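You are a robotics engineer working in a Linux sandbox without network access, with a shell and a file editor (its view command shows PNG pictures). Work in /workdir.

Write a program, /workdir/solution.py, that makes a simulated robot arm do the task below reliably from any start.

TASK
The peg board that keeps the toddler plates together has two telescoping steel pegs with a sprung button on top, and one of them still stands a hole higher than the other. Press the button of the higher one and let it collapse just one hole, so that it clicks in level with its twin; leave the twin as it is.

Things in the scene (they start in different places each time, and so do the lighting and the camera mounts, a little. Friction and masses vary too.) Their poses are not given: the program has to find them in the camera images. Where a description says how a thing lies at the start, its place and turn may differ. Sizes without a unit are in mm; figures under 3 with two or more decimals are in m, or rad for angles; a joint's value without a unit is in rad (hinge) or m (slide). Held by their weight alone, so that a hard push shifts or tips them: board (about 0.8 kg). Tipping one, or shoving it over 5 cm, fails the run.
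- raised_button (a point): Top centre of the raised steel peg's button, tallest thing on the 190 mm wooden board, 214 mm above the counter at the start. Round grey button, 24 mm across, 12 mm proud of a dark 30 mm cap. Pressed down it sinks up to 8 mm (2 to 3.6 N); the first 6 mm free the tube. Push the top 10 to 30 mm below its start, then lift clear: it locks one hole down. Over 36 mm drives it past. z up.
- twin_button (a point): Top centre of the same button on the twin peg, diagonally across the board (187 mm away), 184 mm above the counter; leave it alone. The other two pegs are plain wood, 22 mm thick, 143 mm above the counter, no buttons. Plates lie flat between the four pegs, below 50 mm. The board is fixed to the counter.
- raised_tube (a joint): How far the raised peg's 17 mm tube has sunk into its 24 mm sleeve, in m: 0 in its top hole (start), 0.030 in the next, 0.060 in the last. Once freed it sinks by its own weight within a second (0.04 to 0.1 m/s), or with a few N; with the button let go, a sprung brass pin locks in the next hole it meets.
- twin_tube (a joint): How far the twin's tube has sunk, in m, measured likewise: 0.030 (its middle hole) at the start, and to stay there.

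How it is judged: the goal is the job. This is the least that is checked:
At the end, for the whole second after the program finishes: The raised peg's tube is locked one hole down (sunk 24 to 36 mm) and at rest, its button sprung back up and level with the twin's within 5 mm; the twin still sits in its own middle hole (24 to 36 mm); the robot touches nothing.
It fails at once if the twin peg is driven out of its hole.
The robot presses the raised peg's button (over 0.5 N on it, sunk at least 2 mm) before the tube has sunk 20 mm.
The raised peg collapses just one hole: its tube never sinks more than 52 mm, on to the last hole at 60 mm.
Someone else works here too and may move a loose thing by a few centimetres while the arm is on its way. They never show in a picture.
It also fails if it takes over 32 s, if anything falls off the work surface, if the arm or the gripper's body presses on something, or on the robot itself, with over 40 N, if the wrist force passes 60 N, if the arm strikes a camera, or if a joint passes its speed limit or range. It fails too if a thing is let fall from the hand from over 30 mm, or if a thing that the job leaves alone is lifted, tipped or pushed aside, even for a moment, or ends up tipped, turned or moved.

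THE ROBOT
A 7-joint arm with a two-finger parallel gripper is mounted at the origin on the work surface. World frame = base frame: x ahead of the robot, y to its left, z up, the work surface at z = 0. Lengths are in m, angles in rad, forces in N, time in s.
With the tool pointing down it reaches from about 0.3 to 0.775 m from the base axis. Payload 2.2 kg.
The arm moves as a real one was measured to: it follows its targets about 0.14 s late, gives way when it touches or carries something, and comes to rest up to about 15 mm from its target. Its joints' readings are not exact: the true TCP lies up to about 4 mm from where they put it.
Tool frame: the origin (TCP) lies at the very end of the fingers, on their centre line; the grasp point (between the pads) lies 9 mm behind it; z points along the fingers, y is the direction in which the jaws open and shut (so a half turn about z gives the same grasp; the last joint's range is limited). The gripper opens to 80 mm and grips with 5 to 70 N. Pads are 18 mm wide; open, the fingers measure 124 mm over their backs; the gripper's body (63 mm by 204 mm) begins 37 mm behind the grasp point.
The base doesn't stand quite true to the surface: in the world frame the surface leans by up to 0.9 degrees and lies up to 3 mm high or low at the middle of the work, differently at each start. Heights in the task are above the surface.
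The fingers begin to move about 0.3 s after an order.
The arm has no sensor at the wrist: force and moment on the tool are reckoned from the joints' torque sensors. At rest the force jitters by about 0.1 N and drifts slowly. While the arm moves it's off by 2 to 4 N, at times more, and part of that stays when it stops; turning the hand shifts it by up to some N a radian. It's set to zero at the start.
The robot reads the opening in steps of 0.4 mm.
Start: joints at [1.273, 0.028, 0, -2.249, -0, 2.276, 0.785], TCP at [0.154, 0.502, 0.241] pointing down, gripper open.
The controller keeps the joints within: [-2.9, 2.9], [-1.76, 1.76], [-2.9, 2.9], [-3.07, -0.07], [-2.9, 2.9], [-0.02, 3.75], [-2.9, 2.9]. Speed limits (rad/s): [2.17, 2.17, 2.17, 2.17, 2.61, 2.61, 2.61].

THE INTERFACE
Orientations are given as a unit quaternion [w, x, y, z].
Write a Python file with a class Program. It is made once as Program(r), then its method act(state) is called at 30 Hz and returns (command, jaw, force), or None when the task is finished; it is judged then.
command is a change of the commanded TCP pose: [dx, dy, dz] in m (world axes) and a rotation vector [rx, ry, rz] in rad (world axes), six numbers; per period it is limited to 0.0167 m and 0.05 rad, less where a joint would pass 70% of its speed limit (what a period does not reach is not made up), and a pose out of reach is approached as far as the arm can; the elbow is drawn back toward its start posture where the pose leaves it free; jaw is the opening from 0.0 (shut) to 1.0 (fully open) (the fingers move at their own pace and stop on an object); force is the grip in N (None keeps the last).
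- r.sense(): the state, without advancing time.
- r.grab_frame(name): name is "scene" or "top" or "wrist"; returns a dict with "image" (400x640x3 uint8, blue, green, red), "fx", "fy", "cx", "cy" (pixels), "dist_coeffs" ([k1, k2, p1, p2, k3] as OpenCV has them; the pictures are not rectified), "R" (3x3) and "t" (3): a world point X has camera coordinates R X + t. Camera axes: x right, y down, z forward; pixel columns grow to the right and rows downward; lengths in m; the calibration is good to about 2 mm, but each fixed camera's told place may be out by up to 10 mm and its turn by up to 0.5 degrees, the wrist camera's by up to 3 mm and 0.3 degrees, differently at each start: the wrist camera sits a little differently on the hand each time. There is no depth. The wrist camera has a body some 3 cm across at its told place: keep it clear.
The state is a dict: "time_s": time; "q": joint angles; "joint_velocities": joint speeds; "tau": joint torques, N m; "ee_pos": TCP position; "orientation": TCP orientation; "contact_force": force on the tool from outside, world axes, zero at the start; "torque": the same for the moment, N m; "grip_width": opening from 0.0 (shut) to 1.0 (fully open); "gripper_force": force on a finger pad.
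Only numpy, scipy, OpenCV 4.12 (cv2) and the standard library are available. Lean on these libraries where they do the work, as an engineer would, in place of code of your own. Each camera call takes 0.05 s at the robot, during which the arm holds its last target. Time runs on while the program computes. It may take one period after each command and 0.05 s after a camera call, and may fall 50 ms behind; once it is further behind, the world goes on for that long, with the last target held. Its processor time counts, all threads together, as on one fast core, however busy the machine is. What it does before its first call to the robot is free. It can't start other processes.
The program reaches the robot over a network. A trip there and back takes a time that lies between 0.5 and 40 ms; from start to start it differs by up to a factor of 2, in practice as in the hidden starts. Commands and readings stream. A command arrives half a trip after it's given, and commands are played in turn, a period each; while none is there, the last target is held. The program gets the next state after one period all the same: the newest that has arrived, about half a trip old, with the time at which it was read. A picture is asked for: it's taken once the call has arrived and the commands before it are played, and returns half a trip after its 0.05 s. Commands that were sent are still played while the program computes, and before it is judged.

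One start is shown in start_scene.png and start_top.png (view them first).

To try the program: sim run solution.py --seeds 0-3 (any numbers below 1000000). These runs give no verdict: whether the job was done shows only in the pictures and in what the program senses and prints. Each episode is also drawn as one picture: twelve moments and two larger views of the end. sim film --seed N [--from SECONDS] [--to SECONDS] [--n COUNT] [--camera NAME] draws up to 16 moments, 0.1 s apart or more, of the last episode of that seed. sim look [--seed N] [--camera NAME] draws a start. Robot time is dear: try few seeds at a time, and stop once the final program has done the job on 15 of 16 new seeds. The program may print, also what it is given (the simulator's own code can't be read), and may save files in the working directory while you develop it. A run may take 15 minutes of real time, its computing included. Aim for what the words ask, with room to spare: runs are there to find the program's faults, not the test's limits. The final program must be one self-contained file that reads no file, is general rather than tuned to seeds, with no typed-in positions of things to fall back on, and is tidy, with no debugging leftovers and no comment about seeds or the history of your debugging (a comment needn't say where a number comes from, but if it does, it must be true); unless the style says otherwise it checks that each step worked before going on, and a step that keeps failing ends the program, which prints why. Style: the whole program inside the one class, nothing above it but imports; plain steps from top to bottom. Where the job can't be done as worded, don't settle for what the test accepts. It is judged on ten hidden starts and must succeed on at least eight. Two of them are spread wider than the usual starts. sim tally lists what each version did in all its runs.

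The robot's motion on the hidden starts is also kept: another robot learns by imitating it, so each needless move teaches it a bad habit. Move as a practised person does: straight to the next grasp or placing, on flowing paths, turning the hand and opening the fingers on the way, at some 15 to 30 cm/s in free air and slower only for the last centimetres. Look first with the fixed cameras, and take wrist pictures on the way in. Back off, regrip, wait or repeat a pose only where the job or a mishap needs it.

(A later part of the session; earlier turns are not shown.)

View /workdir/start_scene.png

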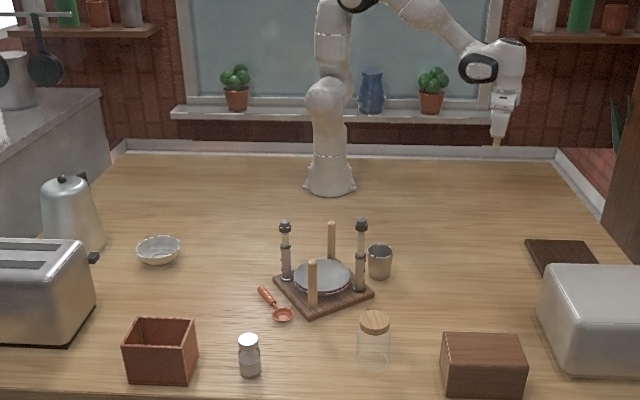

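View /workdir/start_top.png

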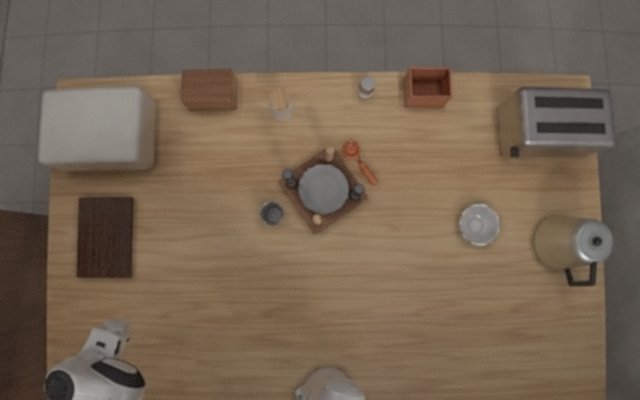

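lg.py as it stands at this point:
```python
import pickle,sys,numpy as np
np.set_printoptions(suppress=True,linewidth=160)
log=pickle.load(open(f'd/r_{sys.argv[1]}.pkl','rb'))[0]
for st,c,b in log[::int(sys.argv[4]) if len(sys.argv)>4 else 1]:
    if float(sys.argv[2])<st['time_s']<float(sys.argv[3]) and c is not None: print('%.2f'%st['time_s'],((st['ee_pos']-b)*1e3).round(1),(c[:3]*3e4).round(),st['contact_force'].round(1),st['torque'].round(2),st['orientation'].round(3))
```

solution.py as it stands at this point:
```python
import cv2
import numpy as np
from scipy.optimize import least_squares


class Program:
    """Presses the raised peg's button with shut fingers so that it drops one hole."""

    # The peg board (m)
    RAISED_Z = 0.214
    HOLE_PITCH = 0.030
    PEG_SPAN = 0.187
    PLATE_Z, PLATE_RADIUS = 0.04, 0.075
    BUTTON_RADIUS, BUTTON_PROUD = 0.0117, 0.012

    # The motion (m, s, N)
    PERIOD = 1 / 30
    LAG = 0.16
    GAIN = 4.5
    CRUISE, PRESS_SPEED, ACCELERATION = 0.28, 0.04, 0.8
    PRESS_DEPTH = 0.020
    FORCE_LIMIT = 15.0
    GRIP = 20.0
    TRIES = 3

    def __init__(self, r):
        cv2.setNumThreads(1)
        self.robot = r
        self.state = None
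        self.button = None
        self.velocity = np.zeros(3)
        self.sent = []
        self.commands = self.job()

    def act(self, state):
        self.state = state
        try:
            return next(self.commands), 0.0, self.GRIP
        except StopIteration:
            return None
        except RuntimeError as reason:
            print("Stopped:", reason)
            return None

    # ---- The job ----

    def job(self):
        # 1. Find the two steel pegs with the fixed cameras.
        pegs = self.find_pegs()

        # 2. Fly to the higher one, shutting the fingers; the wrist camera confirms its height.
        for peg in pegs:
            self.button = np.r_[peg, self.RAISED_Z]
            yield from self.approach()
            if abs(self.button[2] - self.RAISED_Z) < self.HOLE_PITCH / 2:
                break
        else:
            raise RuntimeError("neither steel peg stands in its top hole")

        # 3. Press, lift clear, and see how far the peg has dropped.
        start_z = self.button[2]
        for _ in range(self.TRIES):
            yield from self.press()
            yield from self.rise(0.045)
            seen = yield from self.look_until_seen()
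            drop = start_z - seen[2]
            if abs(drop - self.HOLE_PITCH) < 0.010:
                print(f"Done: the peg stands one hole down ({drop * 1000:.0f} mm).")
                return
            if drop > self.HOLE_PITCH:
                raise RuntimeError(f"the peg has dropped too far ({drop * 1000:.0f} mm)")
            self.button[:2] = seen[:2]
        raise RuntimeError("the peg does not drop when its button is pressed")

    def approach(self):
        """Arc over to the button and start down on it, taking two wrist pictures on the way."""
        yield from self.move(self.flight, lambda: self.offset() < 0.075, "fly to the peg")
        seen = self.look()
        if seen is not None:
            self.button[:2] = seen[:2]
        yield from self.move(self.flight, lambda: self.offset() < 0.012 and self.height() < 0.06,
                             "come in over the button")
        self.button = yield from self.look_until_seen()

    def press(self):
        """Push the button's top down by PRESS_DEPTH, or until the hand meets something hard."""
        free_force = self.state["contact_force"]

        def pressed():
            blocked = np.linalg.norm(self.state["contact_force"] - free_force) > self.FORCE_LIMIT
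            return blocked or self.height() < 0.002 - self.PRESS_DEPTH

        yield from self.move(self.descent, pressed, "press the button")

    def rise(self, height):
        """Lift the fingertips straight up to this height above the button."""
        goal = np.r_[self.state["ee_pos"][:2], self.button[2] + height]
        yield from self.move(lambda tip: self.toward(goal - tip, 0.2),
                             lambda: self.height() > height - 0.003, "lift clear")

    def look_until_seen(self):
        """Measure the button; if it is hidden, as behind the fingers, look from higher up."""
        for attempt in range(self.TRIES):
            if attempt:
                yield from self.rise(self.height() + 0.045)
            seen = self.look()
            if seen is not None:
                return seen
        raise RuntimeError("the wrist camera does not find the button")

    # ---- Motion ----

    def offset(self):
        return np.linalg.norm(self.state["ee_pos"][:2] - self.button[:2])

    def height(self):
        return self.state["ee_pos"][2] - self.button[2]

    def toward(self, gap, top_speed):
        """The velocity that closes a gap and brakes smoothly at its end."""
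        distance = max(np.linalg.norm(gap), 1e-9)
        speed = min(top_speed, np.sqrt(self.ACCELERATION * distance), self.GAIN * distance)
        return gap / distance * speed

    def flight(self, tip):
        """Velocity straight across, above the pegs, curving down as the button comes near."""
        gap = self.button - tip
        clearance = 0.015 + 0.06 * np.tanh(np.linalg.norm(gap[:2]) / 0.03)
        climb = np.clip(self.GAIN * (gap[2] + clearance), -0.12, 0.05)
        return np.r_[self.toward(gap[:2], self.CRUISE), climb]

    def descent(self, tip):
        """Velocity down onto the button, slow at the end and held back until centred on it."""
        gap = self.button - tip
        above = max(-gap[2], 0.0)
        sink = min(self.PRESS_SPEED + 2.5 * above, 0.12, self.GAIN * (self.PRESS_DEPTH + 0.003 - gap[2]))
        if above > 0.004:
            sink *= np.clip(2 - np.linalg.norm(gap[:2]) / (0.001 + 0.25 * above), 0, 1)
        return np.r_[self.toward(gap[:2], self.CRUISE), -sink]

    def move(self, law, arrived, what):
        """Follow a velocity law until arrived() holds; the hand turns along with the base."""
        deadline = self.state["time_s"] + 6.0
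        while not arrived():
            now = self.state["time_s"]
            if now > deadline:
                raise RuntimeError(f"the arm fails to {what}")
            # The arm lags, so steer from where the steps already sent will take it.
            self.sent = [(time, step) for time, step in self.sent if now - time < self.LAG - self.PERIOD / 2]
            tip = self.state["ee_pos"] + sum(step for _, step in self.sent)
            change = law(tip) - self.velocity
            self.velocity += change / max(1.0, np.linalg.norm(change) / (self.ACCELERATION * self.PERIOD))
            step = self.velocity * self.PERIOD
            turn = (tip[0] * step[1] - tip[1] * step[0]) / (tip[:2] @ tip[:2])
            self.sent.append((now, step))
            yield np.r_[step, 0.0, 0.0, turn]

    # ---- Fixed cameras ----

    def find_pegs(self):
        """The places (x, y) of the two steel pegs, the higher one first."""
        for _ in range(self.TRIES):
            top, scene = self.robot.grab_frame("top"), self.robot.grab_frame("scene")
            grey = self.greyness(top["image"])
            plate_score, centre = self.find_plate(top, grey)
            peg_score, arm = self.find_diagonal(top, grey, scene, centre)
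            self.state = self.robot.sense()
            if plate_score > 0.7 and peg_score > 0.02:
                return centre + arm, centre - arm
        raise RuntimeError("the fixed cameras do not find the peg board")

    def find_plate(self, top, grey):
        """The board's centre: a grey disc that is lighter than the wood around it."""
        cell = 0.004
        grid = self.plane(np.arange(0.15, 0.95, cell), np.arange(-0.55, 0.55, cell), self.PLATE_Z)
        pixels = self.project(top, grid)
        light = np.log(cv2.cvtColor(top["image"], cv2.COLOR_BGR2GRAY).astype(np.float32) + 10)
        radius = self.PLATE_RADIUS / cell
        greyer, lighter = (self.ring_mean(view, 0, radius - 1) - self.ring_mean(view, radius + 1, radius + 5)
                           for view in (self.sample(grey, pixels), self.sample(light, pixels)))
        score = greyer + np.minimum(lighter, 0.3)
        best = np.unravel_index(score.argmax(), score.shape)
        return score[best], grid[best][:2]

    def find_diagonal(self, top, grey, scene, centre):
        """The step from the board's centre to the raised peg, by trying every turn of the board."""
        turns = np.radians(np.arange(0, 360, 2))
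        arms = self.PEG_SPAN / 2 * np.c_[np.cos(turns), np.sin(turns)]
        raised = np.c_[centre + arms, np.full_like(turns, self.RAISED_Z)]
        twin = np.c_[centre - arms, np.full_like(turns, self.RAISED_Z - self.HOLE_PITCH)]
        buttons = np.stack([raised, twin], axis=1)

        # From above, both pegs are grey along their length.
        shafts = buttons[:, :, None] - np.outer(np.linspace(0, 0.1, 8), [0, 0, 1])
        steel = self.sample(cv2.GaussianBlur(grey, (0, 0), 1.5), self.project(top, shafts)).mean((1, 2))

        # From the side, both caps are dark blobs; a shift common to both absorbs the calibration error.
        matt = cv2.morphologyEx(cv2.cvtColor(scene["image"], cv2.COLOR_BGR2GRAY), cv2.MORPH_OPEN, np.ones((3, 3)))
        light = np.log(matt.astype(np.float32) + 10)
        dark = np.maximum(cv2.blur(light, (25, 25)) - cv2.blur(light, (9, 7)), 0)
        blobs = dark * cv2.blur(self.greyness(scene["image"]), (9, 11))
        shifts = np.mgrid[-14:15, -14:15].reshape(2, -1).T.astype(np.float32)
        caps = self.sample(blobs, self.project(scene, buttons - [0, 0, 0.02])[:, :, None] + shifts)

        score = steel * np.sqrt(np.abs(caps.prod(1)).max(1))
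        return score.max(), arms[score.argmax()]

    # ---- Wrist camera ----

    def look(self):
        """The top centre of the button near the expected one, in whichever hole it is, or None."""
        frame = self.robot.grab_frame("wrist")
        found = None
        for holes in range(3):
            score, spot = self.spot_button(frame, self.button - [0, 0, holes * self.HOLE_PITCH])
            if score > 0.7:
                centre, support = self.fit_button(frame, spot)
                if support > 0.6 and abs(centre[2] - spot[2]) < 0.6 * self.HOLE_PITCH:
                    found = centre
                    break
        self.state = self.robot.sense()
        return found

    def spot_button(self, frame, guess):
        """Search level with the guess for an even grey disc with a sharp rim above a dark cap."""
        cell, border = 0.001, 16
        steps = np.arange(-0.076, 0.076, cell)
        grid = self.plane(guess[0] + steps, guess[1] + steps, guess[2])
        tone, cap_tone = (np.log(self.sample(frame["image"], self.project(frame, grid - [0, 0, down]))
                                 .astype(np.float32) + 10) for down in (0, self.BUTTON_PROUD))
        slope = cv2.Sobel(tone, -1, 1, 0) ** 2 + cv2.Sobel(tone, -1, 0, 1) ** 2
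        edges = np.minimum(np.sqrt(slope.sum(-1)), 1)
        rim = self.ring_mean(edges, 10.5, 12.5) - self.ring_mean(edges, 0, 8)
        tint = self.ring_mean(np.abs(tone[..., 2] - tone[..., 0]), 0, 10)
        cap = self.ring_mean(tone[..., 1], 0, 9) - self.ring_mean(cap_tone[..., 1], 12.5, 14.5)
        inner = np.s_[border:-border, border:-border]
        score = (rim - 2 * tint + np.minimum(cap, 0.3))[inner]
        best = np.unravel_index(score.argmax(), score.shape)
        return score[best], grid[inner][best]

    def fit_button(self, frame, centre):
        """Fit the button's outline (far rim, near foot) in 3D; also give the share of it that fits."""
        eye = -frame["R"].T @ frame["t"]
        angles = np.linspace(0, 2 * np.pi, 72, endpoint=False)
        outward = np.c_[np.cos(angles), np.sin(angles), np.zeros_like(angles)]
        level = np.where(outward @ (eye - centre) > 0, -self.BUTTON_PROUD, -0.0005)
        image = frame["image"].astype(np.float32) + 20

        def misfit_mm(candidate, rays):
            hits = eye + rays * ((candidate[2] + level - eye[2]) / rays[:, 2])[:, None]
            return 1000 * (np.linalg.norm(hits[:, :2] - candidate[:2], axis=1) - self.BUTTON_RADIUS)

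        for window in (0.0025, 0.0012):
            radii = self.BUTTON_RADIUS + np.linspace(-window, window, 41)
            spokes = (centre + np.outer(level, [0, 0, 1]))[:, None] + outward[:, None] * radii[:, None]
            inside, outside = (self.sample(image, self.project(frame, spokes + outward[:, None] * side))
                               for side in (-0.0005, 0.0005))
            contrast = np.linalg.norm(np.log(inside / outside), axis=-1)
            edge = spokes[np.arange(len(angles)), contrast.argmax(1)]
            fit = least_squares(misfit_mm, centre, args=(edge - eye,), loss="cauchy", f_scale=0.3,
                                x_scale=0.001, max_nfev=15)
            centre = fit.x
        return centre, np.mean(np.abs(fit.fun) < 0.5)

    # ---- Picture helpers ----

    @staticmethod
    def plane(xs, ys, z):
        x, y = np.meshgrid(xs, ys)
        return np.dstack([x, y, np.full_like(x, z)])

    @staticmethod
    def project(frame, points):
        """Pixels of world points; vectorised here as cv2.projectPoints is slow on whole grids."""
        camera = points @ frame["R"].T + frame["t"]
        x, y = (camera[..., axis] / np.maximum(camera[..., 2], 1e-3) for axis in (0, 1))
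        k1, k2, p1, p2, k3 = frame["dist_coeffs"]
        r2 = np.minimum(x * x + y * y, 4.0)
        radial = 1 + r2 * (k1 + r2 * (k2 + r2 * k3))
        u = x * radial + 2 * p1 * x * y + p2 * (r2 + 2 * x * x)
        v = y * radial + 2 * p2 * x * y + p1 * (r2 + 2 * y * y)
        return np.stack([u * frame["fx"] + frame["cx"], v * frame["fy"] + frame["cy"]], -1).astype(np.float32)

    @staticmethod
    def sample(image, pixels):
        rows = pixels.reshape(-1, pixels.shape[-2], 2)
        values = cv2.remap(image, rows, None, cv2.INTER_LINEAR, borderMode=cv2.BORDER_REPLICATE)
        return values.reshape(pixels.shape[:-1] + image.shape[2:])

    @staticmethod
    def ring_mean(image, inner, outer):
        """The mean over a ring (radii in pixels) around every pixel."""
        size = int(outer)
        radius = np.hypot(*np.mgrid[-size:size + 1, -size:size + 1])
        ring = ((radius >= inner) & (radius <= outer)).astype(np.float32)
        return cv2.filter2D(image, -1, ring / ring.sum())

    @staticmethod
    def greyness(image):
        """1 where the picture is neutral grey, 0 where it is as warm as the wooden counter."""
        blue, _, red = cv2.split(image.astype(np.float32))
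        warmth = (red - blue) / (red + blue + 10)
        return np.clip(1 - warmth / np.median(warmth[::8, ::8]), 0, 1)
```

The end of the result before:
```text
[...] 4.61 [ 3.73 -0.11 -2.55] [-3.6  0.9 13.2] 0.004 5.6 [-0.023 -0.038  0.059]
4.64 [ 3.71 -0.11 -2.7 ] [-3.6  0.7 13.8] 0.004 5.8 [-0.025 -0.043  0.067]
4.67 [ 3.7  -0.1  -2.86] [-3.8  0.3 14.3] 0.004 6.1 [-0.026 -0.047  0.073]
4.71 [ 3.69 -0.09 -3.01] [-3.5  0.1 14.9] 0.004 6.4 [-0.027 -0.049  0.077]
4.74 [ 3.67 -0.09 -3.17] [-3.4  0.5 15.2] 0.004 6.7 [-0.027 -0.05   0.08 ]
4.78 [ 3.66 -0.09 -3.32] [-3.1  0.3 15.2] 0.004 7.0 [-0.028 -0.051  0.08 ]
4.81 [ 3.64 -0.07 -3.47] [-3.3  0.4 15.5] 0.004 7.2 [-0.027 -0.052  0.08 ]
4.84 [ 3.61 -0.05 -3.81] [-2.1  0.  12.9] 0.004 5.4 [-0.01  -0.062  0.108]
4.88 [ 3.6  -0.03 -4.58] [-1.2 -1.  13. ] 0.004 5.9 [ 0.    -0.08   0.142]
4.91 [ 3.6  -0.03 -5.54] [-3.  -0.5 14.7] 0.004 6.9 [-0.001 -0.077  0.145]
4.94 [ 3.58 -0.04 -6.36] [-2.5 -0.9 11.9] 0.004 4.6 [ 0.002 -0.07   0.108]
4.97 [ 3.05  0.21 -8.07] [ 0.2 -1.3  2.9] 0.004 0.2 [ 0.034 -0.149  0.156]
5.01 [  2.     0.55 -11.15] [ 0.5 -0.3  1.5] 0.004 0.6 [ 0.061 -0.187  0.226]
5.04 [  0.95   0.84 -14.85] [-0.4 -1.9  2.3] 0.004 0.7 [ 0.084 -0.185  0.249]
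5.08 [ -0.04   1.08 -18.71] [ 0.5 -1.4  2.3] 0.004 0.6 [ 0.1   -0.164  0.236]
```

```bash
cd /workdir; for v in hold fast; do (cat dev.py; cat <<E
Dev=Program
class Program(Dev):
    def press(s):
        yield from s.move(s.descent, lambda: s.height()<0.012, 'x')
        f0=np.mean([l[0]['contact_force'][2] for l in s.log[-6:]]); t0=s.state['time_s']
        def law(tip):
            v=s.descent(tip); f=s.state['contact_force'][2]-f0
            if s.height()<0.002: v[:2]=0
            if '$v'=='hold':
                cap=7+2*max(0,s.state['time_s']-t0-2.5)
                if f>3: v[2]=-np.clip(0.006*(cap-f),-0.02,0.04)
            else: v[2]=-0.09
            return v
        yield from s.move(law, lambda: s.height()<-0.0095, 'y')
        s.velocity[2]=0.2
E
) > x_$v.py; sim run x_$v.py --seeds 2 | grep -v drawn; python3 lg.py 44287 4.1 9 | awk -F'[][]' '{print $1,$2,"|",$4,"|",$6}' | head -90; done
```

```text
seed 2: ran (11.49 s)
  peaks (forces smoothed over 0.04 s; joint_speed as a share of its limit): {'wrist_N': 14.52, 'joint_speed': 0.33}
  printed:
    fixed 1.18 0.21 [ 611. -177.]
      t 3.10 h 75 z0 214 sc 1.12 sup 0.71 [ 604.1 -181.7  210.9]
      t 3.52 h 58 z0 214 sc 0.96 sup 0.93 [ 604.4 -181.7  210.1]
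    Stopped: the arm fails to y
    depth 3.2 max lateral in contact 4.9
    d/r_44287.pkl
1 run
4.11   5.1  0.1 10.  | -14.   0. -49. | -0.4 -1.6  1.4
4.14   4.9 -0.   7.4 | -13.   0. -44. | -1.3 -2.1  0.8
4.17   4.6 -0.1  5.  | -12.   1. -40. | -2.  -1.7  0.9
4.21   4.3 -0.2  3.  | -11.   1. -40. | -2.4 -0.1  1.4
4.24   4.  -0.2  1.3 |   0.   0. -40. | -1.4 -0.5  1.3
4.28   3.6 -0.1 -0.1 |   0.   0. -40. |  0.3 -1.2  3. 
4.31   3.8 -0.2 -0.9 |   0.   0. -13. | -2.2 -0.5  6.3
4.34   3.8 -0.2 -1.2 |  0.  0. -4. | -2.1 -0.2  7.3
4.38   3.7 -0.2 -1.3 | 0. 0. 1. | -1.7 -0.1  8. 
4.41   3.8 -0.1 -1.4 | 0. 0. 2. | -1.4 -0.1  8.3
4.44   3.8 -0.1 -1.4 | 0. 0. 3. | -1.7  0.3  8.4
4.47   3.8 -0.1 -1.4 | 0. 0. 2. | -1.6  0.2  8.3
4.51   3.8 -0.1 -1.4 | 0. 0. 1. | -2.2  0.4  8.1
4.54   3.8 -0.1 -1.4 | 0. 0. 5. | -2.3  0.2  8.7
4.58   3.8 -0.1 -1.4 | 0. 0. 6. | -2.2  0.6  8.9
4.61   3.8 -0.1 -1.4 | 0. 0. 4. | -2.2  0.2  8.5
4.64   3.8 -0.1 -1.4 | 0. 0. 4. | -2.2  0.1  8.5
4.67   3.8 -0.1 -1.4 | 0. 0. 3. | -2.4 -0.2  8.4
4.71   3.8 -0.1 -1.4 | 0. 0. 3. | -2.3 -0.4  8.4
4.74   3.8 -0.1 -1.4 | 0. 0. 1. | -2.2 -0.2  8.1
4.78   3.8 -0.1 -1.4 |  0.  0. -1. | -1.9 -0.3  7.7
4.81   3.8 -0.1 -1.4 |  0.  0. -2. | -2.  -0.1  7.6
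4.84   3.8 -0.1 -1.4 |  0.  0. -0. | -1.9 -0.2  7.9
4.88   3.8 -0.  -1.4 |  0.  0. -1. | -1.6 -0.5  7.8
4.91   3.8 -0.  -1.4 |  0.  0. -1. | -1.7 -0.4  7.8
4.94   3.8 -0.1 -1.4 | 0. 0. 0. | -1.8 -0.6  7.9
4.97   3.8 -0.  -1.4 |  0.  0. -1. | -1.9 -0.5  7.8
5.01   3.8 -0.  -1.4 |  0.  0. -2. | -1.8 -0.2  7.5
5.04   3.8 -0.  -1.4 |  0.  0. -2. | -1.9 -0.3  7.5
5.08   3.8 -0.  -1.4 |  0.  0. -1. | -1.9 -0.3  7.7
5.11   3.8 -0.  -1.4 |  0.  0. -2. | -1.8 -0.4  7.5
5.14   3.8 -0.  -1.4 |  0.  0. -1. | -2.  -0.5  7.7
5.17   3.8 -0.  -1.5 |  0.  0. -1. | -2.  -0.4  7.8
5.21   3.8 -0.  -1.5 | 0. 0. 0. | -2.4 -0.5  8. 
5.24   3.8 -0.  -1.5 | 0. 0. 0. | -2.6 -0.5  7.9
5.28   3.8 -0.  -1.5 |  0.  0. -0. | -2.5 -0.6  7.9
5.31   3.8 -0.  -1.5 |  0.  0. -0. | -2.5 -0.3  7.9
5.34   3.8 -0.  -1.5 | 0. 0. 0. | -2.7 -0.5  8. 
5.38   3.8 -0.  -1.5 | 0. 0. 1. | -3.  -0.2  8. 
5.41   3.8 -0.  -1.5 | 0. 0. 2. | -3.  -0.2  8.3
5.44   3.8 -0.  -1.5 | 0. 0. 2. | -3.2 -0.   8.2
5.47   3.9 -0.  -1.5 | 0. 0. 1. | -3.1 -0.3  8. 
5.51   3.9 -0.  -1.4 | 0. 0. 1. | -3.4 -0.3  8. 
5.54   3.9 -0.1 -1.4 | 0. 0. 0. | -3.5 -0.3  7.9
5.58   3.9 -0.  -1.4 | 0. 0. 1. | -3.5 -0.1  8. 
5.61   3.9 -0.  -1.4 |  0.  0. -1. | -3.3 -0.2  7.8
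5.64   3.9 -0.  -1.4 | 0. 0. 1. | -3.4 -0.1  8.1
5.67   3.9 -0.  -1.4 | 0. 0. 1. | -3.3 -0.3  8.1
5.71   3.9 -0.  -1.4 | 0. 0. 1. | -3.3 -0.4  8.2
5.74   3.9 -0.  -1.4 | 0. 0. 2. | -3.3 -0.4  8.2
5.78   3.9 -0.  -1.4 | 0. 0. 2. | -3.3 -0.5  8.2
5.81   3.9 -0.  -1.4 | 0. 0. 2. | -3.4 -0.4  8.2
5.84   3.9 -0.  -1.4 | 0. 0. 2. | -3.4 -0.5  8.2
5.88   3.9 -0.  -1.4 | 0. 0. 2. | -3.4 -0.5  8.2
5.91   3.9 -0.  -1.4 | 0. 0. 2. | -3.4 -0.3  8.2
5.94   3.9 -0.  -1.4 | 0. 0. 2. | -3.4 -0.3  8.2
5.97   3.9 -0.  -1.4 | 0. 0. 2. | -3.4 -0.4  8.2
6.01   3.9 -0.  -1.4 | 0. 0. 2. | -3.4 -0.3  8.2
6.04   3.9 -0.  -1.4 | 0. 0. 1. | -3.3 -0.3  8. 
6.08   3.9 -0.  -1.4 | 0. 0. 1. | -3.3 -0.3  8.1
6.11   3.9 -0.  -1.4 | 0. 0. 0. | -3.3 -0.3  8. 
6.14   3.9 -0.  -1.4 | 0. 0. 0. | -3.3 -0.3  8. 
6.17   3.9 -0.  -1.4 | 0. 0. 1. | -3.3 -0.3  8.1
6.21   3.9 -0.  -1.3 | 0. 0. 1. | -3.3 -0.3  8. 
6.24   3.9 -0.  -1.3 | 0. 0. 0. | -3.2 -0.3  8. 
6.28   3.9 -0.  -1.3 |  0.  0. -0. | -3.2 -0.4  7.9
6.31   3.9 -0.  -1.3 |  0.  0. -0. | -3.2 -0.4  7.9
6.34   3.9 -0.  -1.4 |  0.  0. -0. | -3.1 -0.5  7.9
6.38   3.9 -0.  -1.3 |  0.  0. -0. | -3.1 -0.5  7.9
6.41   3.9 -0.  -1.3 |  0.  0. -1. | -3.1 -0.5  7.8
6.44   3.9  0.  -1.3 | 0. 0. 0. | -3.2 -0.5  8. 
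6.47   3.9  0.  -1.4 |  0.  0. -0. | -3.2 -0.5  7.8
6.51   3.9 -0.  -1.3 |  0.  0. -0. | -3.3 -0.5  7.9
6.54   3.9 -0.  -1.3 | 0. 0. 0. | -3.2 -0.5  7.9
6.58   3.9 -0.  -1.3 |  0.  0. -1. | -3.2 -0.6  7.8
6.61   3.9 -0.  -1.3 |  0.  0. -1. | -3.3 -0.5  7.8
6.64   3.9 -0.  -1.4 |  0.  0. -0. | -3.3 -0.4  7.9
6.67   3.9  0.  -1.4 |  0.  0. -1. | -3.3 -0.5  7.8
6.71   3.9  0.  -1.4 |  0.  0. -2. | -3.2 -0.6  7.8
6.74   3.9  0.  -1.4 |  0.  0. -2. | -3.2 -0.5  7.9
6.78   3.9  0.  -1.4 |  0.  0. -2. | -3.2 -0.5  7.8
6.81   3.9  0.  -1.4 |  0.  0. -2. | -3.1 -0.6  7.9
6.84   3.9  0.  -1.4 |  0.  0. -2. | -3.2 -0.5  8. 
6.88   3.9  0.  -1.4 |  0.  0. -2. | -3.2 -0.5  8.1
6.91   3.9  0.  -1.4 |  0.  0. -3. | -3.3 -0.4  8. 
6.94   3.9  0.  -1.4 |  0.  0. -3. | -3.3 -0.3  8.1
6.97   3.9  0.  -1.4 |  0.  0. -3. | -3.3 -0.4  8.2
7.01   3.9  0.  -1.4 |  0.  0. -2. | -3.3 -0.4  8.3
7.04   3.9  0.  -1.4 |  0.  0. -3. | -3.5 -0.5  8.3
7.08   3.9  0.  -1.4 |  0.  0. -4. | -3.5 -0.5  8.2
seed 2: ran (8.29 s)
  peaks (forces smoothed over 0.04 s; joint_speed as a share of its limit): {'wrist_N': 14.4, 'joint_speed': 0.33}
  printed:
    fixed 1.18 0.21 [ 611. -177.]
      t 3.10 h 75 z0 214 sc 1.12 sup 0.71 [ 604.1 -181.7  210.9]
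      t 3.52 h 58 z0 214 sc 0.96 sup 0.93 [ 604.4 -181.7  210.1]
      t 5.34 h 43 z0 210 sc 0.72 sup 0.62 [ 618.3 -184.9  207. ]
      t 6.89 h 42 z0 180 sc 0.98 sup 0.81 [ 605.2 -181.3  181.9]
    Done: the peg stands one hole down (28 mm).
    depth 29.7 max lateral in contact 5.7
    d/r_44287.pkl
1 run
4.11   5.1  0.1 10.  | -14.  -0. -53. | -0.4 -1.6  1.4
4.14   4.9 -0.   7.4 | -14.   0. -80. | -1.3 -2.1  0.8
4.17   4.6 -0.1  5.  | -12.   1. -90. | -2.  -1.7  1. 
4.21   4.3 -0.2  3.  | -11.   1. -90. | -2.4 -0.1  1.6
4.24   4.  -0.2  1.1 |   0.   0. -90. | -1.4 -0.5  1.5
4.28   3.8 -0.2 -0.7 |   0.   0. -90. |  0.2 -0.9  5.7
4.31   3.9 -0.2 -1.8 |   0.   0. -90. | -3.3 -0.7  9.6
4.34   3.9 -0.2 -2.2 |   0.   0. -90. | -3.7  0.7 11.4
4.38   3.9 -0.2 -2.4 |   0.   0. -90. | -4.   0.2 12.8
4.41   3.9 -0.2 -2.7 |   0.   0. -90. | -3.6  0.8 13.8
4.44   3.9 -0.2 -3.  |   0.   0. -90. | -4.3  1.2 15.3
4.47   4.1 -0.2 -3.3 |   0.   0. -90. | -4.3  1.  15.8
4.51   4.3 -0.3 -3.8 |   0.   0. -90. | -4.7  0.9 13.6
4.54   4.3 -0.2 -4.8 |   0.   0. -90. | -4.8  0.1 16. 
4.58   4.3 -0.2 -5.9 |   0.   0. -90. | -4.5  1.  13.8
4.61   4.1 -0.1 -8.  |   0.   0. -90. |  0.3 -1.6  3.4
4.64    4.   -0.1 -11.6 |   0.   0. 200. |  0.7 -2.   3.5
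4.67    4.   -0.  -16.1 |  -0.  -0. 200. |  0.6 -2.3  3.6
4.71    4.    0.1 -20.8 |  -0.  -0. 200. |  1.6 -2.   1.8
4.74    3.9   0.1 -24.9 |   0.  -1. 200. |  0.4 -0.8  1. 
4.78    3.6   0.3 -27.9 |   1.  -1. 192. |  2.1 -2.2 -0.6
4.81    3.4   0.5 -29.4 |   2.  -2. 196. | -0.9 -0.8 -2. 
4.84    3.2   0.6 -29.7 |   3.  -2. 197. | -0.7 -0.8 -0.6
4.88    3.3   0.7 -28.6 |   2.  -2. 195. | -0.3 -1.5 -1.3
4.91    3.5   0.8 -26.5 |   1.  -2. 191. | -1.4 -1.2 -2.3
4.94    3.8   0.8 -23.2 |  -1.  -2. 184. | -1.3 -2.1 -1.8
4.97    4.3   0.7 -18.7 |  -2.  -2. 172. | -1.4 -0.8 -2.4
5.01    4.8   0.7 -13.3 |  -4.  -2. 151. | -0.9  0.  -3.2
5.04   5.2  0.6 -7.1 |  -5.  -2. 130. | -1.9 -1.9 -1.2
5.08   5.6  0.6 -0.4 |  -6.  -2. 109. | -0.4 -1.  -0.8
5.11  5.9 0.5 6.6 | -6. -1. 89. | -0.6 -1.3 -0.3
5.14   6.1  0.4 13.5 | -6. -1. 70. | -1. -2. -0.
5.17   6.   0.3 20.1 | -6. -1. 52. | -0.9 -1.5  0.3
5.21   5.9  0.2 26.2 | -5. -1. 37. | -2.5 -1.4  0.5
5.24   5.5  0.1 31.6 | -4. -0. 23. | -2.3 -0.9  0.5
5.28   5.1  0.1 36.2 | -2. -0. 12. | -1.2 -0.7  0.3
5.31   4.7 -0.  39.9 | -1.  0.  4. | -1.1 -0.8  0.3
5.34  -9.7  3.1 42.7 |   9.  -3. -21. | -1.7 -1.5  0.8
5.42  -10.5   3.1  46.4 |  18.  -5. -45. | -2.  -0.2  0.7
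5.46  -10.6   3.   46.7 |  27.  -8. -71. | -2.1 -0.5  0.2
5.49  -10.6   3.   46.6 |  33. -10. -96. | -2.4 -0.5 -0.4
5.53  -10.6   3.1  46.4 |   35.  -10. -120. | -2.3 -0.4 -0.3
5.56  -10.6   3.3  46.  |   31.  -10. -120. | -2.2 -0.5  1. 
5.59  -10.7   3.5  45.3 |   29.  -10. -119. | -2.1 -0.5  0.4
5.62  -10.7   3.8  44.2 |   29.  -11. -113. | -1.7 -1.2  1.5
5.66  -10.7   3.9  42.5 |   29.  -11. -107. | -1.5 -1.2  1.1
5.69  -10.4   3.9  40.4 |   29.  -11. -103. | -1.5 -1.1  1.7
5.72  -9.9  3.8 37.7 |  27. -11. -98. | -0.9 -1.4  1.8
5.76  -9.3  3.6 34.6 |  25. -10. -92. | -1.8 -1.3  2. 
5.79  -8.7  3.3 31.1 |  22.  -8. -84. | -1.9 -0.3  1.6
5.83  -8.   3.  27.2 |  21.  -7. -74. | -1.9 -2.   2.3
5.86  -7.3  2.6 23.3 |  19.  -6. -60. | -1.  -1.2  0.5
5.89  -6.7  2.3 19.2 |  17.  -5. -47. | -1.4 -0.2  0.6
5.92  -6.2  1.9 15.2 |  16.  -5. -33. | -2.3 -1.2  0.8
5.96  -5.7  1.7 11.4 |  15.  -4. -59. | -1.3 -0.7  0.5
5.99  -5.2  1.4  7.9 |  14.  -4. -86. | -1.7 -1.   0.3
6.03  -4.9  1.3  4.8 |  13.  -3. -90. | -0.4 -0.6 -0.1
6.06  -4.5  1.1  2.  |  12.  -3. -90. | -1.  -0.8 -0.2
6.09  -4.2  1.  -0.4 |   0.   0. -90. | -0.9  0.   0.1
6.12  -3.8  0.9 -2.8 |   0.   0. -90. | -1.5 -1.3  1. 
6.16  -3.4  0.8 -5.  |   0.   0. -90. | -1. -1.  1.
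6.19  -3.   0.7 -7.2 |   0.   0. -90. | -1.4 -1.6  0.8
6.22  -2.5  0.6 -9.4 |   0.   0. -90. | -0.5 -1.2  1.1
6.26   -2.1   0.5 -11.7 |   0.   0. 200. | -0.2 -2.2  0.2
6.29   -1.7   0.4 -14.  |  -1.   0. 200. |  0.5 -2.8  0.1
6.33   -1.5   0.3 -16.2 |  -2.   1. 200. | -0.  -2.4 -0.5
6.36   -1.5   0.3 -17.8 |  -2.   0. 191. | -1.2 -2.2 -1.8
6.39   -1.6   0.3 -18.2 |  -2.   1. 166. | -1.6 -1.4 -2. 
6.42   -1.1   0.1 -17.5 |  -4.   2. 168. | -2.1 -1.  -1.4
6.46   -0.2  -0.3 -15.7 |  -7.   3. 164. | -3.9 -1.1 -2.2
6.49    0.8  -0.6 -12.9 | -11.   4. 157. | -2.3 -2.3 -3.2
6.53   1.8 -0.9 -9.3 | -14.   5. 146. | -2.  -1.7 -2.6
6.56   2.7 -1.1 -4.8 | -16.   5. 129. | -1.8 -1.6 -2. 
6.59   3.4 -1.2  0.3 | -18.   5. 112. | -1.4 -0.7 -2. 
6.62   4.  -1.3  5.8 | -19.   5.  95. | -1.3 -0.6 -0.9
6.66   4.3 -1.3 11.5 | -19.   5.  79. | -0.8 -2.1 -1.8
6.69   4.4 -1.3 17.2 | -19.   5.  63. | -0.5 -2.2 -1.6
6.72   4.3 -1.2 22.7 | -18.   5.  48. | -0.3  0.1 -0.9
6.76   4.  -1.1 27.8 | -16.   4.  35. |  0.1 -1.7 -0.6
6.79   3.5 -1.  32.4 | -14.   4.  23. | -0.7 -1.4 -0.6
6.83   2.8 -0.8 36.3 | -12.   3.  14. | -1.4 -1.1  0.9
6.86   2.2 -0.7 39.7 | -10.   3.   6. | -1.7 -0.2  0.2
```

```bash
cd /workdir; cat > st.py <<'E'
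import pickle,numpy as np,glob
from solution import Program
p=Program(None)
for k in (102553,107485,377570):
    log,fr,a,b=pickle.load(open(f'd/p_{k}.pkl','rb'))
    for n,q in (('R',a),('T',b)):
        for j in (3,5,7):
            print(k,n,j,[round(float(p.spot_button(fr[j][0],np.r_[q[:2],z])[0]),2) for z in (.224,.214,.204,.184,.154)])
for k in (102553,283118,44287):
    log,fr,*_=pickle.load(open(f'd/r_{k}.pkl','rb'))
    for f,g,st in fr: print(k,round(st['time_s'],1),[round(float(p.spot_button(f,np.r_[g[:2],z])[0]),2) for z in (.224,.214,.204,.184,.154)])
E
python3 st.py
```

```text
102553 R 3 [0.92, 1.05, 1.03, 0.77, 0.66]
102553 R 5 [0.96, 1.09, 1.04, 0.73, 0.63]
102553 R 7 [0.95, 1.11, 0.97, 0.72, 0.61]
102553 T 3 [0.31, 0.62, 0.86, 1.14, 0.87]
102553 T 5 [-0.21, 0.05, 0.23, 0.35, 0.42]
102553 T 7 [-0.24, -0.09, 0.2, 0.33, 0.37]
107485 R 3 [1.03, 1.11, 1.07, 0.78, 0.68]
107485 R 5 [1.02, 1.07, 1.05, 0.74, 0.67]
107485 R 7 [0.93, 1.06, 0.99, 0.74, 0.68]
107485 T 3 [0.56, 0.59, 0.83, 1.09, 0.81]
107485 T 5 [0.3, 0.57, 0.83, 1.11, 0.87]
107485 T 7 [0.16, 0.41, 0.73, 1.14, 0.79]
377570 R 3 [1.07, 1.12, 1.07, 0.76, 0.67]
377570 R 5 [0.99, 1.07, 1.05, 0.71, 0.62]
377570 R 7 [0.95, 1.03, 1.02, 0.7, 0.62]
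377570 T 3 [0.31, 0.52, 0.75, 1.08, 0.86]
377570 T 5 [0.3, 0.51, 0.79, 1.13, 0.9]
377570 T 7 [0.23, 0.47, 0.72, 1.12, 0.85]
102553 2.7 [1.02, 1.06, 1.07, 0.76, 0.68]
102553 3.1 [0.91, 1.07, 1.06, 0.74, 0.64]
102553 5.4 [0.53, 0.53, 0.72, 1.06, 0.77]
102553 5.4 [0.53, 0.53, 0.72, 1.06, 0.77]
102553 7.5 [0.53, 0.54, 0.72, 1.08, 0.76]
102553 7.5 [0.53, 0.54, 0.72, 1.08, 0.76]
102553 9.6 [0.53, 0.53, 0.68, 1.07, 0.77]
102553 9.6 [0.53, 0.53, 0.68, 1.07, 0.77]
283118 2.2 [0.92, 1.08, 0.98, 0.69, 0.59]
283118 2.7 [0.9, 1.11, 1.05, 0.69, 0.59]
283118 4.8 [0.84, 1.12, 1.12, 0.76, 0.67]
283118 7.0 [0.51, 0.48, 0.73, 1.11, 0.72]
283118 7.0 [0.51, 0.48, 0.73, 1.11, 0.72]
44287 3.1 [0.91, 1.12, 1.09, 0.84, 0.71]
44287 3.5 [0.76, 0.96, 1.05, 0.78, 0.66]
44287 5.3 [0.57, 0.67, 0.82, 0.99, 0.82]
44287 6.9 [0.56, 0.57, 0.71, 0.96, 0.82]
44287 6.9 [0.56, 0.57, 0.71, 0.96, 0.82]
```

```bash
cd /workdir; python3 - <<'E'
s=open('solution.py').read()
def rep(a,b,new):
    global s
    i=s.index(a); j=s.index(b,i); s=s[:i]+new+s[j:]
rep("    CRUISE, PRESS","    GRIP =",'''    CRUISE, PRESS_SPEED, ACCELERATION = 0.28, 0.04, 0.8
    MAX_STEP = 0.016
    PRESS_DEPTH = 0.018
    LOADED, RELEASED, FORCE_LIMIT = 9.0, 5.0, 25.0
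''')
s=s.replace("        self.sent = []\n        self.commands","        self.sent = []\n        self.commanded_z = 0.0\n        self.commands")
rep("    def job(self)","    def rise(",'''    def job(self):
        # 1. Find the two steel pegs with the fixed cameras.
        pegs = self.find_pegs()
        self.commanded_z = self.state["ee_pos"][2]

        # 2. Fly to the higher one, shutting the fingers; the wrist camera confirms its hole.
        for peg in pegs:
            self.button = np.r_[peg, self.RAISED_Z]
            hole = yield from self.approach()
            if hole == 0:
                break
        else:
            raise RuntimeError("neither steel peg stands in its top hole")

        # 3. Press, lift clear, and see which hole the peg has locked in.
        for _ in range(self.TRIES):
            yield from self.press()
            yield from self.unwind()
            yield from self.rise(0.045)
            hole = yield from self.look_until_seen(expected_hole=1)
            if hole == 1:
                print("Done: the peg stands one hole down.")
                return
            if hole == 2:
                raise RuntimeError("the peg has dropped two holes")
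        raise RuntimeError("the peg does not drop when its button is pressed")

    def approach(self):
        """Arc over to the button and start down on it, with two wrist pictures on the way."""
        yield from self.move(self.flight, lambda: self.offset() < 0.075, "fly to the peg")
        self.look(expected_hole=0)
        yield from self.move(self.flight, lambda: self.offset() < 0.012 and self.height() < 0.06,
                             "come in over the button")
        return (yield from self.look_until_seen(expected_hole=0))

    def press(self):
        """Push down until the tube gives way, the depth is reached or the force grows too high."""
        free, peak = self.state["contact_force"][2], 0.0

        def finished():
            nonlocal free, peak
            push = self.state["contact_force"][2] - free
            if self.height() > 0.010:
                free += 0.3 * push
            else:
                peak = max(peak, push)
            gave_way = peak > self.LOADED and push < self.RELEASED
            return gave_way or push > self.FORCE_LIMIT or self.height() < -self.PRESS_DEPTH

        yield from self.move(self.descent, finished, "press the button")

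    def unwind(self):
        """Take back the lead that the target gained under load, so the arm does not lunge after the tube."""
        lead = max(self.state["ee_pos"][2] - self.commanded_z, 0.0)
        self.commanded_z += lead
        while lead > 0:
            yield np.array([0.0, 0.0, min(lead, self.MAX_STEP), 0.0, 0.0, 0.0])
            lead -= self.MAX_STEP
        self.sent, self.velocity = [], np.zeros(3)

''')
rep("    def look_until_seen","    # ---- Motion",'''    def look_until_seen(self, expected_hole):
        """Read the peg's hole; if the button is hidden, as behind the fingers, look from higher up."""
        for attempt in range(self.TRIES):
            if attempt:
                yield from self.rise(self.height() + 0.045)
            hole = self.look(expected_hole)
            if hole is not None:
                return hole
        raise RuntimeError("the wrist camera does not find the button")

''')
rep("    def descent","    def move",'''    def descent(self, tip):
        """Velocity down onto the button, slow at the end and held back until centred on it."""
        gap = self.button - tip
        above = -gap[2]
        if self.height() < 0.002:
            # Under load the arm bows outward; leaning toward the base eases the side force on the peg.
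            return self.PRESS_SPEED * np.r_[-0.25 * tip[:2] / np.linalg.norm(tip[:2]), -1.0]
        sink = np.clip(self.PRESS_SPEED + 2.5 * above, self.PRESS_SPEED, 0.12)
        if above > 0.004:
            sink *= np.clip(2 - np.linalg.norm(gap[:2]) / (0.002 + 0.25 * above), 0, 1)
        return np.r_[self.toward(gap[:2], self.CRUISE), -sink]

''')
s=s.replace("            self.sent.append((now, step))\n","            self.sent.append((now, step))\n            self.commanded_z += step[2]\n")
rep("    def look(self)","    def spot_button",'''    def look(self, expected_hole):
        """The hole the peg is in (0 is the top one), or None; a raised button's place is updated."""
        frame = self.robot.grab_frame("wrist")
        found, best_score, best_spot = None, 0.8, None
        for hole in sorted(range(3), key=lambda other: abs(other - expected_hole)):
            score, spot = self.spot_button(frame, self.button - [0, 0, hole * self.HOLE_PITCH])
            if score > best_score:
                found, best_score, best_spot = hole, score, spot
            if score > 0.95:
                break
        if found == 0:
            centre, support = self.fit_button(frame, best_spot)
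            trusted = support > 0.6 and abs(centre[2] - self.RAISED_Z) < 0.012
            self.button = centre if trusted else best_spot
        self.state = self.robot.sense()
        return found

''')
open('solution.py','w').write(s)
E
cat > mkdev.sh <<'E'
(sed 's/^class Program:/class Base:/' solution.py; cat <<'F'

import pickle
class Program(Base):
    def __init__(s,r):
        super().__init__(r); s.log=[]; s.fr=[]; s.txt=''
    def find_plate(s,top,grey):
        o=super().find_plate(top,grey); s.top=top; s.ps=o[0]; return o
    def find_diagonal(s,top,grey,scene,c):
        o=super().find_diagonal(top,grey,scene,c); s.scene=scene; print('fixed',round(s.ps,2),round(o[0],2),((c+o[1])*1e3).round()); return o
    def spot_button(s,f,g):
        o=super().spot_button(f,g); s.fr.append((f,g,s.state)); e=-f['R'].T@f['t']; u=o[1]-e
        z=e[2]+u[2]*((g-e)[:2]@u[:2])/(u[:2]@u[:2])
        s.txt+=' [z%.0f sc%.2f losdrop %.0f]'%(g[2]*1e3,o[0],(s.button[2]-z)*1e3); return o
    def fit_button(s,f,c):
        o=super().fit_button(f,c); s.txt+=' sup %.2f %s'%(o[1],(o[0]*1e3).round(1)); return o
    def look(s,expected_hole):
        s.txt='  t %.2f h %.0f'%(s.state['time_s'],s.height()*1e3); o=super().look(expected_hole); print(s.txt,'->',o); return o
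    def unwind(s):
        F=np.array([l[0]['contact_force'] for l in s.log]); H=np.array([l[0]['ee_pos']-l[2] for l in s.log]); i=np.where(H[:,2]>.004)[0][-1]
        D=F[i:]-F[i-6:i].mean(0); j=D[:,2].argmax(); c=np.where(D[:,2]>4)[0]
        print('  release t %.2f h %.1f lead %.1f'%(s.state['time_s'],s.height()*1e3,(s.state['ee_pos'][2]-s.commanded_z)*1e3),'peak',D[j].round(1),'touch',(H[i+c[0]]*1e3).round(1) if len(c) else None,'slide',((H[i+c[-1]]-H[i+c[0]])*1e3).round(1) if len(c) else None)
        yield from super().unwind()
    def act(s,st):
        o=super().act(st); s.log.append((st,None if o is None else o[0],None if s.button is None else s.button.copy()))
        if o is None:
            h=np.array([l[0]['ee_pos']-l[2] for l in s.log])*1e3
            name='d/r_%d.pkl'%int(abs(s.scene['t'][0])*1e7); print('DEPTH %.1f'%-h[:,2].min(),name)
            pickle.dump((s.log,s.fr,s.top,s.scene,s.robot.grab_frame('scene')),open(name,'wb'))
        return o
F
) > dev.py
E
bash mkdev.sh; sim run dev.py --seeds 0,2,7,8 | grep -v drawn;  python3 lg.py 107485 3.6 9 | awk -F'[][]' '{print $1,$2,"|",$4,"|",$6}'
```

```text
seed 0: ran (6.71 s)
  peaks (forces smoothed over 0.04 s; joint_speed as a share of its limit): {'wrist_N': 14.08, 'joint_speed': 0.3}
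  printed:
    fixed 1.2 0.16 [ 470. -130.]
      t 2.70 h 76 [z214 sc1.06 losdrop -19] sup 0.85 [ 466.  -134.8  214.9] -> 0
      t 3.15 h 58 [z215 sc1.06 losdrop 0] sup 0.78 [ 466.4 -135.2  215.5] -> 0
      release t 4.53 h -9.0 lead 25.1 peak [-1.8 -0.2 15. ] touch [ 1.6 -0.1 -2.6] slide [-0.1  0.1 -5.5]
      t 5.30 h 43 [z186 sc1.06 losdrop 30] -> 1
    Done: the peg stands one hole down.
    DEPTH 16.8 d/r_102553.pkl
seed 2: ran (7.04 s)
  peaks (forces smoothed over 0.04 s; joint_speed as a share of its limit): {'wrist_N': 14.64, 'joint_speed': 0.33}
  printed:
    fixed 1.18 0.21 [ 611. -177.]
      t 3.10 h 75 [z214 sc1.12 losdrop -20] sup 0.71 [ 604.1 -181.7  210.9] -> 0
      t 3.52 h 59 [z211 sc0.99 losdrop 0] sup 0.90 [ 604.4 -181.7  210. ] -> 0
      release t 4.91 h -7.1 lead 24.0 peak [-3.4  1.2 15.2] touch [ 4.2 -0.2 -1. ] slide [-0.1  0.2 -4.9]
      t 5.64 h 43 [z180 sc0.98 losdrop 27] -> 1
    Done: the peg stands one hole down.
    DEPTH 16.1 d/r_44287.pkl
seed 7: ran (6.97 s)
  peaks (forces smoothed over 0.04 s; joint_speed as a share of its limit): {'wrist_N': 14.52, 'joint_speed': 0.39}
  printed:
    fixed 1.18 0.22 [705. -18.]
      t 2.87 h 76 [z214 sc1.11 losdrop -7] sup 0.85 [701.2 -17.6 216.7] -> 0
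      t 3.28 h 57 [z217 sc1.08 losdrop -0] sup 0.82 [702.  -18.1 217.5] -> 0
      release t 4.84 h -13.1 lead 24.4 peak [-2.6  0.2 17.6] touch [ 4.1  1.5 -3.4] slide [-0.4  0.2 -6.7]
      t 5.58 h 42 [z187 sc1.04 losdrop 28] -> 1
    Done: the peg stands one hole down.
    DEPTH 24.6 d/r_107485.pkl
seed 8: ran (5.08 s)
  peaks (forces smoothed over 0.04 s; joint_speed as a share of its limit): {'wrist_N': 12.91, 'joint_speed': 0.16}
  printed:
    fixed 1.11 0.09 [359. 328.]
      t 1.10 h 57 [z214 sc1.14 losdrop 5] sup 0.68 [358.3 331.5 215.4] -> 0
      t 1.58 h 59 [z215 sc0.99 losdrop 2] sup 0.79 [358.3 332.  213.8] -> 0
      release t 2.90 h -8.3 lead 23.0 peak [-4.3 -4.9 13.8] touch [ 1.  -0.3 -2.7] slide [ 0.   0.1 -4.4]
      t 3.67 h 43 [z184 sc1.01 losdrop 28] -> 1
    Done: the peg stands one hole down.
    DEPTH 15.3 d/r_377570.pkl
4 run
3.61   2.5  3.8 28.2 |  -9. -11. -80. | -1.1 -1.8  0.6
3.64   3.2  3.8 25.4 | -11. -11. -75. | -1.3 -1.4  0.4
3.67   3.9  3.7 22.6 | -13. -10. -69. | -1.9 -1.2 -0.1
3.71   4.4  3.7 19.8 | -14. -10. -64. | -1.2 -2.6 -0.6
3.74   4.9  3.5 17.1 | -15.  -9. -57. | -1.6 -2.  -0.8
3.77   5.3  3.3 14.3 | -16.  -9. -43. |  0.1 -3.  -0.6
3.81   5.5  3.1 11.7 | -16.  -8. -50. | -0.2 -3.  -0. 
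3.84  5.6 2.8 9.1 | -16.  -7. -45. | -0.4 -1.1 -0.3
3.88  5.5 2.5 6.7 | -15.  -6. -41. | -0.2 -0.5  0.1
3.91  5.4 2.2 4.6 | -15.  -6. -40. | -0.9 -1.9  1.6
3.94  5.1 2.  2.6 | -14.  -5. -40. | -0.4 -2.1  1.4
3.98  4.8 1.8 0.8 | -10.   0. -40. |  0.  -1.5  1. 
4.01   4.5  1.6 -0.7 | -10.   0. -40. |  0.1 -1.4  0.3
4.04   4.1  1.5 -2.2 | -10.   0. -40. |  0.3 -1.3 -0.3
4.08   4.1  1.5 -3.4 | -10.   0. -40. | -1.3 -0.3  5.3
4.11   4.2  1.5 -3.9 | -10.   0. -40. | -2.8 -1.1  7.6
4.14   4.1  1.5 -4.  | -10.   0. -40. | -3.4 -1.3  7.8
4.17   4.1  1.5 -4.  | -10.   0. -40. | -3.5 -1.7  7.6
4.21   4.1  1.5 -4.  | -10.   0. -40. | -3.6 -1.7  7.4
4.24   4.1  1.5 -4.2 | -10.   0. -40. | -3.9 -2.1  8.3
4.28   4.1  1.5 -4.4 | -10.   0. -40. | -3.8 -2.1  9.1
4.31   4.1  1.5 -4.6 | -10.   0. -40. | -3.9 -2.2 10.6
4.34   4.1  1.5 -4.8 | -10.   0. -40. | -4.3 -1.8 10.8
4.38   4.1  1.5 -4.9 | -10.   0. -40. | -3.8 -1.8 11.5
4.41   4.1  1.5 -5.  | -10.   0. -40. | -3.8 -1.5 11.7
4.44   4.1  1.5 -5.2 | -10.   0. -40. | -3.1 -1.5 12.1
4.47   4.1  1.5 -5.3 | -10.   0. -40. | -2.3 -1.1 12.4
4.51   4.1  1.5 -5.5 | -10.   0. -40. | -2.8 -1.1 13.2
4.54   4.1  1.5 -5.6 | -10.   0. -40. | -3.  -0.9 14.5
4.58   4.   1.5 -5.8 | -10.   0. -40. | -3.3 -0.7 14.9
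4.61   4.   1.5 -5.9 | -10.   0. -40. | -3.1 -0.4 15.3
4.64   4.   1.5 -6.1 | -10.   0. -40. | -2.9 -0.  16.1
4.67   4.   1.5 -6.2 | -10.   0. -40. | -2.3  0.2 14.3
4.71   4.   1.6 -6.8 | -10.   0. -40. | -1.  -0.5 13.4
4.74   4.   1.6 -7.8 | -10.   0. -40. | -1.4 -1.3 14.8
4.78   4.   1.6 -8.8 | -10.   0. -40. | -3.1 -1.8 17.2
4.81    3.7   1.7 -10.  | -10.   0. -40. |  1.  -1.5  5.8
4.84    2.5   1.8 -13.1 |   0.   0. 480. |  1.8 -1.3  4.4
4.88    1.3   1.8 -17.  |   0.   0. 251. |  1.5 -1.9  2.8
4.91   -0.1   1.7 -20.7 |  0.  0. 27. |  0.7 -2.5 -1.3
4.94   -1.6   1.6 -23.2 |  1.  0. 53. | -0.7 -2.7 -1.4
4.97   -2.5   1.5 -24.5 |  2.  0. 80. | -1.1 -2.   0. 
5.01   -2.6   1.4 -24.6 |   3.   0. 107. | -0.  -1.9  1.1
5.04   -2.5   1.3 -24.1 |   4.   1. 133. |  0.3 -2.7  0.8
5.08   -2.5   1.2 -23.  |   6.   1. 160. | -0.2 -2.2  0.8
5.11   -2.7   1.2 -21.5 |   7.   1. 186. | -0.3 -1.  -0.3
5.14   -2.8   1.2 -19.2 |   9.   1. 189. | -0.8 -1.8 -0.3
5.17   -3.    1.3 -16.1 |   9.   1. 175. | -0.7 -1.8 -1.9
5.21   -3.1   1.4 -12.1 |   9.   1. 151. | -0.4 -1.7 -1.7
5.24  -3.2  1.5 -7.3 |   9.   0. 130. | -0.5 -3.2 -2.3
5.28  -3.1  1.7 -1.8 |   8.  -0. 114. | -0.9 -1.6 -0.7
5.31  -3.   1.8  4.1 |  8. -1. 98. | -0.9 -1.7 -0.9
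5.34  -2.8  2.  10.3 |  7. -1. 82. |  0.2 -2.4 -0.4
5.38  -2.7  2.1 16.4 |  7. -1. 65. | -0.6 -1.7 -0.1
5.41  -2.6  2.2 22.3 |  7. -2. 48. |  0.6 -0.9 -0.6
5.44  -2.5  2.2 27.6 |  7. -2. 34. | -0.3 -1.6  0.8
5.47  -2.4  2.3 32.4 |  6. -2. 22. | -0.2  0.  -0.6
5.51  -2.4  2.2 36.4 |  6. -1. 13. | -1.8 -1.4  0.1
5.54  -2.3  2.2 39.7 |  6. -1.  6. | -1.2 -0.9  0.
```

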